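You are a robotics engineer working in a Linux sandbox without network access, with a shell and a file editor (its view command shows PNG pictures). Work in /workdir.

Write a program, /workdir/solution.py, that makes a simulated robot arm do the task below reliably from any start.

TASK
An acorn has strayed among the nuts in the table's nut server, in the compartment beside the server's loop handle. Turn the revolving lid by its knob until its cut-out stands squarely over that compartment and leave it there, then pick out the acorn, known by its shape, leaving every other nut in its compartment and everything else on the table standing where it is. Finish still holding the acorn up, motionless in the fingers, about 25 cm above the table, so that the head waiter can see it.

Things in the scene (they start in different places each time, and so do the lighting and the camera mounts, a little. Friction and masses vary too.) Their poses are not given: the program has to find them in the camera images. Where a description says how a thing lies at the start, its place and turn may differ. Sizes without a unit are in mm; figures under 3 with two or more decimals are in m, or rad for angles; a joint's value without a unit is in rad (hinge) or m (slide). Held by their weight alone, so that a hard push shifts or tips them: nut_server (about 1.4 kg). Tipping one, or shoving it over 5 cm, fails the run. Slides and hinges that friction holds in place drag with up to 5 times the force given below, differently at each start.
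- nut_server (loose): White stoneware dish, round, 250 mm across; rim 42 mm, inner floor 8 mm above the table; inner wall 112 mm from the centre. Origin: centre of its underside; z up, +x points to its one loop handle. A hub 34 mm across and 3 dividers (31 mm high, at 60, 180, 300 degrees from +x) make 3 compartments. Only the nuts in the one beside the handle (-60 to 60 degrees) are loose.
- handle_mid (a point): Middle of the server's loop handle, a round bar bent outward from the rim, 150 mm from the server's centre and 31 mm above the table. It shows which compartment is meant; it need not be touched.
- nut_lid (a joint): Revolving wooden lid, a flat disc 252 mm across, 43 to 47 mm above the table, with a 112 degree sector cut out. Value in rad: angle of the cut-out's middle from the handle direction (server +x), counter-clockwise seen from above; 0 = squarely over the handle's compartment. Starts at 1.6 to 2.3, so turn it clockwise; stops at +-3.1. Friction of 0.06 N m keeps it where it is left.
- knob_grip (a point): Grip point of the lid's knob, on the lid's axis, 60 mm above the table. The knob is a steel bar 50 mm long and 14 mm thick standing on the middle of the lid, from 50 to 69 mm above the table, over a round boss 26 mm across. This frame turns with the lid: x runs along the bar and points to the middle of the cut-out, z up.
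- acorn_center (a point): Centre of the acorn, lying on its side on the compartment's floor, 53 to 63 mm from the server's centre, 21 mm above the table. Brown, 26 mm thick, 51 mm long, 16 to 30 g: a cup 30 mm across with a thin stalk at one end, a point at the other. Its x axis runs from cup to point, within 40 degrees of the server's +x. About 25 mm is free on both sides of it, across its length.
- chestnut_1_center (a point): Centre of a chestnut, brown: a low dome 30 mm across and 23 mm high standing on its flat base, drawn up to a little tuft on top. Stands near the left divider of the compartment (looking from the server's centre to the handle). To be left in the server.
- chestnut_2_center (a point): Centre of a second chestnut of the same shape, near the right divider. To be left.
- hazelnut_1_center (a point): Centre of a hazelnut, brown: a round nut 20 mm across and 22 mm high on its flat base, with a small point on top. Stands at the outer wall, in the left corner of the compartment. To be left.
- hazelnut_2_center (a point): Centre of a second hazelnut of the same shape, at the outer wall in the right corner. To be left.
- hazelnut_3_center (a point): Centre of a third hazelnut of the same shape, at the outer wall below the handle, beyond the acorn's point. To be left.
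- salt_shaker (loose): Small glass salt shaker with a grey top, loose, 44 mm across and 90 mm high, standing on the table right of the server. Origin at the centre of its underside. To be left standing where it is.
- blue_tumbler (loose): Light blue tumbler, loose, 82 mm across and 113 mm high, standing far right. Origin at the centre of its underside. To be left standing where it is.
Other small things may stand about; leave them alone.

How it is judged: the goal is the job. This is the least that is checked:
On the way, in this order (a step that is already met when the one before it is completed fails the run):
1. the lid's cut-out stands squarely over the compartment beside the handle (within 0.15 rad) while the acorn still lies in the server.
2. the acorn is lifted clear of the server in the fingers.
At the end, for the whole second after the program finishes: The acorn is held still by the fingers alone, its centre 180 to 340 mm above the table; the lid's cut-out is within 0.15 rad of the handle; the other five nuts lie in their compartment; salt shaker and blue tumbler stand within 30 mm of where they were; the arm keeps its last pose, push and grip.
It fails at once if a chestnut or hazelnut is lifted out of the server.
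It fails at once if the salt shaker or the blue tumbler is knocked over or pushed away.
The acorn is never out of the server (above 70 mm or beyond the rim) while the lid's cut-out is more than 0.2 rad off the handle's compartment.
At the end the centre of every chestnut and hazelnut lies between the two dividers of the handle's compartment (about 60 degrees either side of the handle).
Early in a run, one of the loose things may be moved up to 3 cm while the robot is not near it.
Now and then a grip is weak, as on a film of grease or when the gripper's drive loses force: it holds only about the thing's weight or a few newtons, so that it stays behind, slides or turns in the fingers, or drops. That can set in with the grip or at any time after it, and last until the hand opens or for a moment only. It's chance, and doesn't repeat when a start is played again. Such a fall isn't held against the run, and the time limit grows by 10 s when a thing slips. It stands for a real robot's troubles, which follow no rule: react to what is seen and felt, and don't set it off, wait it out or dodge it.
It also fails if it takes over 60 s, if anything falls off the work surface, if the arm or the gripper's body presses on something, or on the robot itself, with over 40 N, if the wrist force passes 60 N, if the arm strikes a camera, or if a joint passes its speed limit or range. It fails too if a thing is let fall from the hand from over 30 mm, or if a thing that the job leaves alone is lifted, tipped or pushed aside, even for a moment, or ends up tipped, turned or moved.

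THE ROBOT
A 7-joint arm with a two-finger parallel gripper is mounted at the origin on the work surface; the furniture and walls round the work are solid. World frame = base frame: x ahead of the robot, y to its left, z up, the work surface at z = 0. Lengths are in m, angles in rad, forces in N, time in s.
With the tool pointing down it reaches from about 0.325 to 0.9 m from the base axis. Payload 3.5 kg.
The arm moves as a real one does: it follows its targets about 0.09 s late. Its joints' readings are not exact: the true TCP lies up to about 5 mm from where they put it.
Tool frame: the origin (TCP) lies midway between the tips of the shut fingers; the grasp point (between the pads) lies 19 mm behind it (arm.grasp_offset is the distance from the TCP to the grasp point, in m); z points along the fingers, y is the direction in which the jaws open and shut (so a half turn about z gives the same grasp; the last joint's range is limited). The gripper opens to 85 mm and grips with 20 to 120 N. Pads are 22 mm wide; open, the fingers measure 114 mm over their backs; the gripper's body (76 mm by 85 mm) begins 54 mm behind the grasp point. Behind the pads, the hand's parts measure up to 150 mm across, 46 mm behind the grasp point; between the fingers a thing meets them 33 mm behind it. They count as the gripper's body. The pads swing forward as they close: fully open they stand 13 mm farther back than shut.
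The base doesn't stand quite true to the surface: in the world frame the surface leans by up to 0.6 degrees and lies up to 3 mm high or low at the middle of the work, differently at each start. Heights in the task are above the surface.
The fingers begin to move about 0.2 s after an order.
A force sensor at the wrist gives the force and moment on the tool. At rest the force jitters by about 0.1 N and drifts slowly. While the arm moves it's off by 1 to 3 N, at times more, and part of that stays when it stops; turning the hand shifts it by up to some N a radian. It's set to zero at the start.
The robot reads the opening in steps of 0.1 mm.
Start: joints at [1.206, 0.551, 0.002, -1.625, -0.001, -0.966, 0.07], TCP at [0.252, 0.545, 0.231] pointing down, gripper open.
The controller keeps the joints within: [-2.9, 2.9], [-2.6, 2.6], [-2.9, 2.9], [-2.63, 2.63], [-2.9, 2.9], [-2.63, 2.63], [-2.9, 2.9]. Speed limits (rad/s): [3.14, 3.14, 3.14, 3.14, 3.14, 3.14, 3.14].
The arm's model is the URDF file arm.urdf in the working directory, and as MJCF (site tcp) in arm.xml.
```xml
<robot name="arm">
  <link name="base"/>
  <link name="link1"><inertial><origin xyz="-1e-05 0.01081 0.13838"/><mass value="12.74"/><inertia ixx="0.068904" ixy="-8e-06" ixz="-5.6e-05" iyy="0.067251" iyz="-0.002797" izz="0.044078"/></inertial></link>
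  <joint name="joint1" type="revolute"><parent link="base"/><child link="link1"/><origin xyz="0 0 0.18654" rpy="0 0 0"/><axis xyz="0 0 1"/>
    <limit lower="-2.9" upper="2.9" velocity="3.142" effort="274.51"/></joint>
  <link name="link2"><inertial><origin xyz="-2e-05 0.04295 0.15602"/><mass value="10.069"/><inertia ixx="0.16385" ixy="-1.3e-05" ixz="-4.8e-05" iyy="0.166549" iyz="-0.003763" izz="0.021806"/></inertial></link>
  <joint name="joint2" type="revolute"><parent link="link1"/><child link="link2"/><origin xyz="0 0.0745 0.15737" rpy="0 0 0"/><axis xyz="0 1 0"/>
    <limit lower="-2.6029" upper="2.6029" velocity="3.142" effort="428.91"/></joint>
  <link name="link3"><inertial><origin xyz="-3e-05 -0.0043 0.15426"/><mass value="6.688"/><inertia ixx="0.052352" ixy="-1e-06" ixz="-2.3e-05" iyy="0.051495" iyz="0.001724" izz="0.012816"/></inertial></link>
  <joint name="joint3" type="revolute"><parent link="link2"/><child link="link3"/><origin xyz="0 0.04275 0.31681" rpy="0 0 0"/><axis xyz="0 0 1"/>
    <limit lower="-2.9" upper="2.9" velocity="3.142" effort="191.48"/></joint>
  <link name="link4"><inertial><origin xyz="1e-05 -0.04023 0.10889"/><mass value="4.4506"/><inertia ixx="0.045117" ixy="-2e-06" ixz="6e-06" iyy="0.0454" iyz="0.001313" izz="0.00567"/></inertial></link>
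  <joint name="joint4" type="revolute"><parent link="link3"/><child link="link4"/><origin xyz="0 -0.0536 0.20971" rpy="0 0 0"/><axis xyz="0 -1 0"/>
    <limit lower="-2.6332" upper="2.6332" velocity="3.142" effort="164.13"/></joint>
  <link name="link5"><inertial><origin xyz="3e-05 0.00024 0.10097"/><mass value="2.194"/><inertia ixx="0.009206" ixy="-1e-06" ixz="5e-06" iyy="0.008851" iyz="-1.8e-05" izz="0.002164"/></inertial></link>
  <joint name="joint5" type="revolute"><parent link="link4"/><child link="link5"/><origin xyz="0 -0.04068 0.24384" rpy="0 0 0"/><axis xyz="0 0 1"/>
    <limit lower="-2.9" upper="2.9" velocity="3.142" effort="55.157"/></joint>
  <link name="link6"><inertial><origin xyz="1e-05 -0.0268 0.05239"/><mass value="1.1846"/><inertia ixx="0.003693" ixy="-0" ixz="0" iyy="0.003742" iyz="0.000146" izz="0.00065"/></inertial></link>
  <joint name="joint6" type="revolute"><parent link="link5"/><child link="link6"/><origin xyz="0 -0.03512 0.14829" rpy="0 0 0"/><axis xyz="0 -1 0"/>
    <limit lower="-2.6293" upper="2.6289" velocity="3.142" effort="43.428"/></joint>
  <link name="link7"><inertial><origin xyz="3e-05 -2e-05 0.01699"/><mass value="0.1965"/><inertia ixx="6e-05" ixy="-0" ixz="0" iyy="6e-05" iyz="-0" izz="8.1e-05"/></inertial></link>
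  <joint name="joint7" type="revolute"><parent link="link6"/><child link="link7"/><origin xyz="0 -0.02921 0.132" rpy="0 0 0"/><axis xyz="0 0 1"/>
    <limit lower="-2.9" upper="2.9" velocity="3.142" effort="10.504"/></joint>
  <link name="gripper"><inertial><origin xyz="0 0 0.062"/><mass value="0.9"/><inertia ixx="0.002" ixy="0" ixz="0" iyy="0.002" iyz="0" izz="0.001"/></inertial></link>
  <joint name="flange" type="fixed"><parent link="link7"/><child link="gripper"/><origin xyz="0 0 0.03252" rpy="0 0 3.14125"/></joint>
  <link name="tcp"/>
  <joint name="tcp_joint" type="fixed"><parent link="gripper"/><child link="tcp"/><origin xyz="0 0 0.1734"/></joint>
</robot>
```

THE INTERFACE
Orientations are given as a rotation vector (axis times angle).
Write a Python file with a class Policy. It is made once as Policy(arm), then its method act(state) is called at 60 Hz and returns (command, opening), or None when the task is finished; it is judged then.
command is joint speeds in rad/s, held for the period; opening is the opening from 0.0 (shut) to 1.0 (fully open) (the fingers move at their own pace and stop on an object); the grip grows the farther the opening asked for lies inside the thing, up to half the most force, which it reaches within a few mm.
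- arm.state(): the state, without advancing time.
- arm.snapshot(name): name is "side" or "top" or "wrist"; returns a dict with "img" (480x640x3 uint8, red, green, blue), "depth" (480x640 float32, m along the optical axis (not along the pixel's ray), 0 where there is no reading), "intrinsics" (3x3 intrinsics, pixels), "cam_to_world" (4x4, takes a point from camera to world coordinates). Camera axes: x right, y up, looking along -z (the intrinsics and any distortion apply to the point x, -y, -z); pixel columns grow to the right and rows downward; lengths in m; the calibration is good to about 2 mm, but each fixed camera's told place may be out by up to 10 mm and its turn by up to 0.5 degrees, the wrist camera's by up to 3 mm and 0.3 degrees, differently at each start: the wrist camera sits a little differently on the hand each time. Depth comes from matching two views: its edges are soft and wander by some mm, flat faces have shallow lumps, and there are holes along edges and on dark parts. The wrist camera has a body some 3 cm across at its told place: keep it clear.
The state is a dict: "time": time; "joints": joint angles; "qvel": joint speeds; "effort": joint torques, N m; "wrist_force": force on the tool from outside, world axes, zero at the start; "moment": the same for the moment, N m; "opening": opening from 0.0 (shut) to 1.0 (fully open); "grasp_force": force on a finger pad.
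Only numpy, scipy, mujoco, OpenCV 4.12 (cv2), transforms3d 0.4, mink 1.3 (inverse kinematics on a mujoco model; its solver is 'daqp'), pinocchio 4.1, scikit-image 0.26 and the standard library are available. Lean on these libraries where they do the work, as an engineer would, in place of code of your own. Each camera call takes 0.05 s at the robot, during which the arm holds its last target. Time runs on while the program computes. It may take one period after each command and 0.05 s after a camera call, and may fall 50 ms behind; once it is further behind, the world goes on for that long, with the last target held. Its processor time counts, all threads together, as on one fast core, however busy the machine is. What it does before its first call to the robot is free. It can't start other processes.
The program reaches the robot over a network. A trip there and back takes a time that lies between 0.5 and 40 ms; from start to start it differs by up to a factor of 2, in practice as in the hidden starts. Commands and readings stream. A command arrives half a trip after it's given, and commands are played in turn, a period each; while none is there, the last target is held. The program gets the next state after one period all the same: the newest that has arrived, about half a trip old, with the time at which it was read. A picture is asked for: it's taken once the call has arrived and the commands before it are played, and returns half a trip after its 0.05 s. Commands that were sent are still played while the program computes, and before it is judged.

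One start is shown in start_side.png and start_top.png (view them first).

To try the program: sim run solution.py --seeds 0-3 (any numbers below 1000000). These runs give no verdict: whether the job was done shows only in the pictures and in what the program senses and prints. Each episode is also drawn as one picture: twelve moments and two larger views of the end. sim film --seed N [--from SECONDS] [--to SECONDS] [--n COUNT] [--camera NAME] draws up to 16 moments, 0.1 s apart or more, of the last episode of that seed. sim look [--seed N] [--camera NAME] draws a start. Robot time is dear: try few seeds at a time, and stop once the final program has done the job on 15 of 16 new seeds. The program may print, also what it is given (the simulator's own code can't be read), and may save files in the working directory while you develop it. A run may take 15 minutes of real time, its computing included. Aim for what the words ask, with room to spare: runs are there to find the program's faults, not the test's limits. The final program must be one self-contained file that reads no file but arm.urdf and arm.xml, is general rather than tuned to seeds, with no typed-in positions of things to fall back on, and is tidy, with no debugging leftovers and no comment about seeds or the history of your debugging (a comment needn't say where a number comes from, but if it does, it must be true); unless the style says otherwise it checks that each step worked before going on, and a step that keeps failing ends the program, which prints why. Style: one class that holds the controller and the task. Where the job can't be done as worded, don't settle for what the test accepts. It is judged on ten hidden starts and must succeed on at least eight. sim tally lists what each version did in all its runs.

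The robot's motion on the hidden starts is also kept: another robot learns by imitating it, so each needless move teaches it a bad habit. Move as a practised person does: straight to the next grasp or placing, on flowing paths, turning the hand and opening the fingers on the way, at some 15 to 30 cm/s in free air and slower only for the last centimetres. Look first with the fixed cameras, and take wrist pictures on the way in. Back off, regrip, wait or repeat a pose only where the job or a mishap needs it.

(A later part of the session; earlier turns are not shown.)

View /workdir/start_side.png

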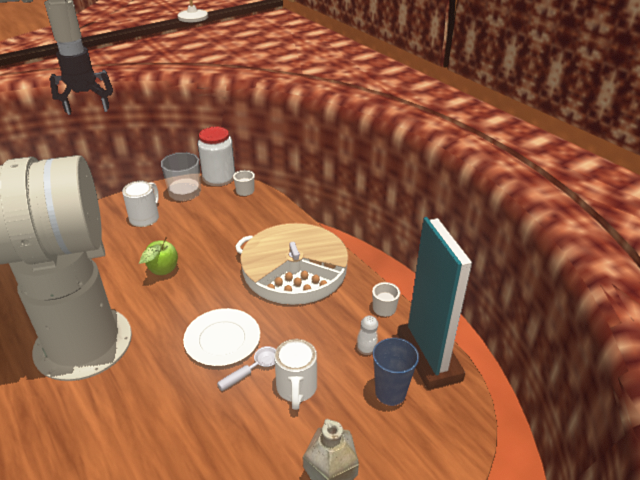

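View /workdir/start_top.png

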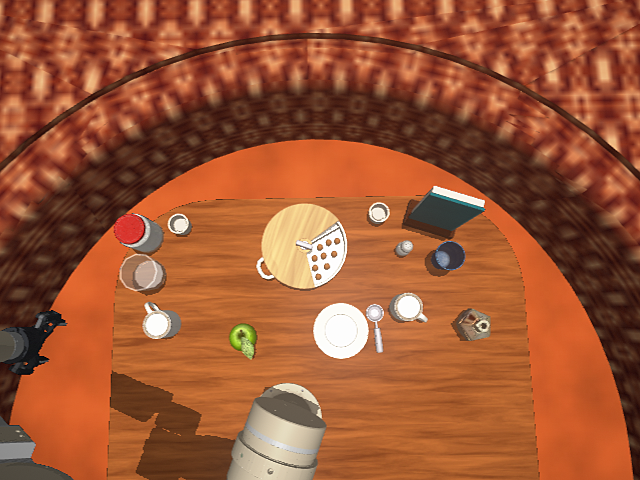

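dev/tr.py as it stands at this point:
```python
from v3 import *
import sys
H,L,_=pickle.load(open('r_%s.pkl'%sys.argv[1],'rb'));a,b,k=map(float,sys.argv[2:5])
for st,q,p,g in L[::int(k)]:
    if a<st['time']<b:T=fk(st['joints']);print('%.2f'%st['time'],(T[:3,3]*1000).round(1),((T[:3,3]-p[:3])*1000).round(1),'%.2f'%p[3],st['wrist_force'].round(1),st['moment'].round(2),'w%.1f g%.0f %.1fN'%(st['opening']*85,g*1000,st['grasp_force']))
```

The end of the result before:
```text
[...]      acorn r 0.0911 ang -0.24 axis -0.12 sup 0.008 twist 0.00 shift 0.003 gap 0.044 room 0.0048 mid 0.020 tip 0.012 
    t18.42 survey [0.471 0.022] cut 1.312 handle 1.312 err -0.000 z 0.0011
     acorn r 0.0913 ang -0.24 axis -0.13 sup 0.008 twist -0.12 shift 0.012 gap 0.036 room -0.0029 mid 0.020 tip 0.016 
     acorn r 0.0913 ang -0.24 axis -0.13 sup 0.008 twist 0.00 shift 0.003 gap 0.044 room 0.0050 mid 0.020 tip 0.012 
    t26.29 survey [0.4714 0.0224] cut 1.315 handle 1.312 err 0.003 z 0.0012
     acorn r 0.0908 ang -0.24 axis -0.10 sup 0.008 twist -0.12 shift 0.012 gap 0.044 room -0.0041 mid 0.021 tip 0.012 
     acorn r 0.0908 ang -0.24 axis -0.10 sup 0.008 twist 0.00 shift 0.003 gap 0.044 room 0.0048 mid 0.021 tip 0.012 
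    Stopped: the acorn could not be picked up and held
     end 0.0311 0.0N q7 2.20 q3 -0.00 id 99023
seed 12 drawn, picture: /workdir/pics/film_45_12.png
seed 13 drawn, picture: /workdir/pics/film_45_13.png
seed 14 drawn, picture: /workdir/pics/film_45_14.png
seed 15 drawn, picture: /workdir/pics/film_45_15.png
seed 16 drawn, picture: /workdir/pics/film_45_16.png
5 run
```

```bash
cd /workdir/dev; python3 tr.py 99023 12.2 16 6; echo; python3 tr.py 34044 12 15 8; echo; python3 tr.py 95234 13.5 15 2; cd ..; sim film --seed 16 --from 12.6 --to 14.8 --n 12 --camera wrist
```

```text
12.27 [514.1  99.4  49.3] [ 0.1 -0.2  2.9] -1.94 [-0.3  1.1  0.3] [ 0.04  0.03 -0.01] w31.0 g31 0.0N
12.37 [513.2  99.2  46. ] [-0.7 -0.4  2.1] -1.94 [-0.6  0.7  0.4] [0.04 0.04 0.01] w31.0 g31 0.0N
12.47 [513.4  99.4  43.4] [-0.6 -0.2  2. ] -1.94 [-0.3  0.5  0.1] [0.03 0.   0.  ] w31.0 g31 0.0N
12.57 [513.4  99.6  40.9] [-0.6 -0.   2. ] -1.94 [-0.   0.6 -0.1] [ 0.03  0.01 -0.01] w31.0 g31 0.0N
12.67 [513.5  99.6  38.5] [-0.5  0.1  2.1] -1.94 [-0.3  0.5 -0.1] [ 0.02  0.02 -0.01] w31.0 g31 0.0N
12.77 [513.6  99.7  36. ] [-0.3  0.1  2.1] -1.94 [ 0.1 -0.1 -0. ] [ 0.    0.01 -0.  ] w31.0 g31 0.0N
12.87 [513.8  99.7  33.6] [-0.2  0.1  2.2] -1.94 [-0.7  1.   0.2] [ 0.04  0.02 -0.01] w31.0 g31 0.0N
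12.97 [514.   99.8  31.2] [-0.   0.2  2.3] -1.94 [-0.1  0.8  0.2] [ 0.03  0.01 -0.01] w31.0 g31 0.1N
13.07 [514.6  99.6  29.9] [0.7 0.  0.4] -1.94 [-2.1  1.2 16.9] [ 0.06  0.06 -0.  ] w31.0 g48 8.0N
13.17 [514.6  99.7  30.2] [0.6 0.1 0.8] -1.94 [-1.4  0.7  8.2] [ 0.03  0.09 -0.  ] w31.0 g48 3.8N
13.27 [514.3  99.7  31. ] [0.4 0.2 1.5] -1.94 [-0.1  0.6  0.8] [ 0.03  0.01 -0.01] w39.3 g48 0.2N
13.37 [514.1  99.6  31.3] [0.1 0.1 1.8] -1.94 [-0.3  0.7  0.1] [ 0.03  0.01 -0.01] w47.9 g31 0.0N
13.47 [514.   99.7  31.3] [0.1 0.1 1.9] -1.94 [0.1 0.8 0.3] [ 0.03  0.01 -0.01] w48.0 g31 0.0N
13.57 [514.   99.6  31.5] [0.  0.1 2. ] -1.94 [0.2 0.4 0.4] [ 0.03 -0.   -0.01] w46.6 g31 0.0N
13.67 [514.1  99.7  31.6] [0.1 0.1 2.2] -1.94 [0.2 0.7 0.7] [ 0.04 -0.02 -0.01] w32.4 g31 0.3N
13.77 [514.2  99.7  31.8] [0.2 0.1 2.4] -1.94 [0.2 0.4 0.8] [ 0.02 -0.02  0.  ] w31.0 g31 0.3N
13.87 [514.2  99.7  31.7] [0.2 0.1 3. ] -1.94 [-0.1  0.4  1. ] [-0.   -0.03 -0.  ] w31.0 g31 0.4N
13.97 [515.2  99.7  30.8] [1.2 0.2 0.6] -1.94 [ 0.2 -0.3  8. ] [-0.16 -0.2  -0.02] w31.1 g48 3.9N
14.07 [515.   99.5  30.9] [ 1.  -0.   0.8] -1.94 [ 0.4 -0.2  4.4] [-0.08 -0.15 -0.02] w31.1 g48 2.2N
14.17 [514.4  99.7  31.5] [0.4 0.1 1.3] -1.94 [-0.1  0.9  0.4] [ 0.05  0.03 -0.01] w34.6 g48 0.1N
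14.27 [513.9  99.5  31.5] [-0.1 -0.1  1.3] -1.94 [-0.2  0.8  0. ] [ 0.03  0.02 -0.01] w47.5 g48 0.0N
14.37 [513.8  99.5  31.5] [-0.2 -0.1  1.3] -1.94 [-0.1  0.9 -0. ] [0.04 0.01 0.  ] w48.0 g31 0.0N
14.47 [513.8  99.4  31.6] [-0.1 -0.1  1.4] -1.94 [-0.4  0.9 -0. ] [ 0.03  0.02 -0.  ] w48.0 g31 0.0N
14.57 [513.9  99.4  31.7] [-0.1 -0.2  1.5] -1.94 [-0.4  0.8 -0.3] [ 0.02  0.01 -0.  ] w37.3 g31 0.0N
14.67 [513.9  99.4  31.8] [-0.1 -0.2  1.6] -1.94 [-0.4  0.8 -0.1] [0.03 0.02 0.  ] w31.1 g31 0.0N
14.77 [513.9  99.4  31.8] [-0.1 -0.2  2. ] -1.94 [-0.3  0.8 -0.1] [ 0.03  0.02 -0.  ] w31.0 g31 0.0N
14.87 [514.   99.4  31.4] [ 0.1 -0.2  2.8] -1.94 [-0.3  0.8  0.6] [ 0.03  0.01 -0.02] w31.0 g31 0.0N
14.97 [514.6  99.3  30.1] [ 0.6 -0.2  0.5] -1.94 [-1.5  0.9 14.4] [ 0.04  0.03 -0.01] w31.0 g48 6.8N
15.07 [514.4  99.4  30.4] [ 0.4 -0.2  0.8] -1.94 [-0.9  0.7  6.6] [-0.01 -0.   -0.  ] w31.0 g48 2.9N
15.17 [513.9  99.4  31.1] [-0.  -0.2  1.5] -1.94 [-0.8  0.5  0.9] [ 0.02  0.05 -0.  ] w36.9 g48 0.3N
15.27 [513.9  99.4  31.2] [-0.1 -0.1  1.6] -1.94 [-0.2  0.8 -0.1] [ 0.03  0.01 -0.  ] w47.8 g31 0.0N
15.37 [513.8  99.5  31.2] [-0.2 -0.1  1.6] -1.94 [-0.2  0.6 -0.1] [ 0.03  0.01 -0.  ] w48.0 g31 0.0N
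15.47 [513.8  99.5  31.3] [-0.2 -0.1  1.7] -1.94 [-0.2  0.5 -0.2] [ 0.02  0.01 -0.  ] w48.0 g31 0.0N
15.57 [513.8  99.5  31.4] [-0.2 -0.   1.8] -1.94 [-0.2  0.6  0.1] [ 0.01 -0.01 -0.01] w34.8 g31 0.2N
15.67 [514.1  99.5  31.7] [ 0.1 -0.1  2.1] -1.94 [-0.   0.6  2.1] [ 0.01 -0.06 -0.01] w31.1 g31 0.8N
15.77 [514.1  99.5  31.7] [ 0.1 -0.1  2.6] -1.94 [-0.   0.6  1.9] [ 0.   -0.07 -0.01] w31.1 g31 0.9N
15.87 [514.8  99.6  31.1] [0.9 0.  0.6] -1.94 [0.7 0.6 7. ] [-0.09 -0.29 -0.01] w31.1 g48 3.5N
15.97 [514.4  99.5  31.4] [ 0.5 -0.1  0.9] -1.94 [-0.   0.2  3.3] [-0.05 -0.12 -0.  ] w31.1 g48 1.7N

12.02 [533.2 153.7  45.8] [-0.4  0.1  2.3] -1.95 [ 0.5  0.2 -0.3] [-0.01  0.03 -0.02] w31.0 g31 0.0N
12.15 [533.1 153.6  42.2] [-0.5  0.   2. ] -1.95 [0.5 0.2 0.1] [ 0.01  0.01 -0.02] w31.0 g31 0.0N
12.28 [533.2 153.6  38.9] [-0.4 -0.   2. ] -1.95 [0.8 0.2 0.4] [ 0.01  0.02 -0.02] w31.0 g31 0.0N
12.42 [533.5 153.4  35.7] [-0.1 -0.2  2.2] -1.95 [0.6 0.3 0.4] [ 0.01  0.01 -0.03] w31.0 g31 0.0N
12.55 [533.7 153.4  32.4] [ 0.1 -0.2  2.3] -1.95 [0.7 0.2 0.3] [ 0.01  0.02 -0.03] w31.0 g31 0.0N
12.68 [533.9 153.5  29.2] [ 0.3 -0.1  2.4] -1.95 [ 0.7 -0.1  0.2] [-0.    0.01 -0.03] w31.0 g31 0.0N
12.82 [534.  153.3  26.3] [ 0.4 -0.3  0.5] -1.95 [-0.9 -0.3 10.8] [-0.1   0.07 -0.03] w31.0 g48 5.1N
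12.95 [534.2 152.9  26.4] [ 0.7 -0.7  0.6] -1.95 [-0.5 -0.2  8.3] [-0.09  0.06 -0.03] w31.0 g48 3.7N
13.08 [534.  153.   26.9] [ 0.4 -0.6  1.1] -1.95 [0.7 0.2 0.6] [ 0.01  0.02 -0.03] w44.2 g48 0.0N
13.22 [533.6 153.   27.1] [ 0.  -0.6  1.3] -1.95 [0.5 0.  0.2] [ 0.01  0.02 -0.02] w48.0 g31 0.0N
13.35 [533.6 153.   27.3] [ 0.  -0.6  1.5] -1.95 [ 0.8 -0.   0.2] [-0.    0.01 -0.02] w46.6 g31 0.0N
13.48 [533.7 152.9  27.5] [ 0.1 -0.7  1.7] -1.95 [ 0.7 -0.   0.3] [-0.    0.02 -0.03] w31.2 g31 0.0N
13.62 [533.7 152.9  27.5] [ 0.1 -0.6  2.1] -1.95 [ 0.7 -0.1  0.1] [-0.    0.02 -0.03] w31.0 g31 0.0N
13.75 [533.8 153.2  26.6] [ 0.2 -0.4  3.1] -1.95 [0.7 0.4 1.3] [ 0.01  0.05 -0.03] w31.0 g31 0.5N
13.88 [532.4 153.8  24.7] [-1.2  0.2 -0.3] -1.95 [-4.1  1.2 10.7] [ 0.17  0.68 -0.01] w31.0 g48 5.6N
14.02 [533.1 154.   25.9] [-0.5  0.4  0.9] -1.95 [-1.3  0.7  5.2] [ 0.1   0.29 -0.01] w34.6 g48 2.7N
14.15 [533.3 154.   26.3] [-0.3  0.4  1.3] -1.95 [0.6 0.2 1.9] [-0.01  0.01 -0.02] w47.9 g31 1.1N
14.28 [533.1 154.   26.5] [-0.5  0.5  1.5] -1.95 [0.6 0.2 1.2] [ 0.    0.02 -0.02] w48.0 g31 0.6N
14.42 [533.1 154.   26.6] [-0.5  0.4  1.7] -1.95 [0.6 0.2 0.9] [ 0.02  0.07 -0.02] w37.3 g31 0.6N
14.55 [533.  154.1  26.6] [-0.5  0.5  1.7] -1.95 [ 1.   0.2 -0.2] [-0.02  0.03 -0.03] w31.0 g31 0.1N
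14.68 [533.  154.1  26.5] [-0.6  0.5  2.6] -1.95 [0.9 0.1 0.1] [-0.02  0.03 -0.03] w31.0 g31 0.2N
14.82 [532.3 154.   24.8] [-1.3  0.4 -0. ] -1.95 [-3.8  0.9 11.3] [ 0.19  0.64 -0.  ] w31.0 g48 5.6N
14.95 [532.9 154.1  25.6] [-0.7  0.5  0.8] -1.95 [-0.8  0.6  4.5] [ 0.05  0.21 -0.  ] w31.0 g48 2.1N

13.53 [478.7  22.6 222.2] [  0.3  -0.  -12.2] -0.87 [-0.3  0.1  0.5] [-0.01  0.01  0.01] w24.7 g0 21.6N
13.57 [479.   22.7 228.3] [ 0.5  0.  -8.7] -0.87 [ 0.1 -0.1  0.3] [-0.   -0.    0.01] w24.7 g0 21.6N
13.60 [479.2  22.7 233.3] [ 0.7  0.1 -5.3] -0.87 [ 0.5 -0.1  1. ] [ 0.01  0.01 -0.  ] w24.7 g0 21.6N
13.63 [479.3  22.7 237.2] [ 0.8  0.1 -2.3] -0.87 [-0.1  0.4  1.2] [-0.01  0.02  0.01] w24.7 g0 21.6N
13.67 [479.3  22.7 239.9] [0.8 0.1 0.1] -0.87 [0.5 0.2 0.5] [-0.01  0.02 -0.  ] w24.7 g0 21.6N
13.70 [479.2  22.7 241.3] [0.7 0.1 1.5] -0.87 [0.3 0.  0.4] [-0.01  0.02 -0.01] w24.7 g0 21.6N
13.78 [478.4  22.6 241. ] [-0.   0.   1.2] -0.87 [-0.1  0.4 -0.6] [-0.    0.02  0.  ] w24.7 g0 21.6N
13.82 [478.1  22.6 240.5] [-0.4 -0.1  0.6] -0.87 [-0.3  0.3 -0.9] [-0.01  0.04  0.01] w24.7 g0 21.6N
13.85 [478.   22.6 240. ] [-0.4 -0.1  0.2] -0.87 [-0.2 -0.1 -0.5] [-0.01  0.02  0.01] w24.7 g0 21.6N
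13.88 [478.   22.6 239.5] [-0.5 -0.  -0.3] -0.87 [-0.1  0.1 -0.3] [-0.   -0.01  0.01] w24.7 g0 21.6N
13.92 [477.9  22.6 239.1] [-0.6 -0.  -0.8] -0.87 [-0.1  0.2 -0.7] [0.   0.01 0.  ] w24.7 g0 21.6N
13.95 [478.   22.6 238.8] [-0.5 -0.1 -1. ] -0.87 [-0.2  0.3 -0.6] [-0.01  0.02 -0.  ] w24.7 g0 21.6N
14.03 [478.6  22.7 239. ] [ 0.1  0.1 -0.9] -0.87 [ 0.2  0.4 -0.6] [-0.  0.  0.] w24.7 g0 21.6N
picture: /workdir/pics/part_2_16.png
```

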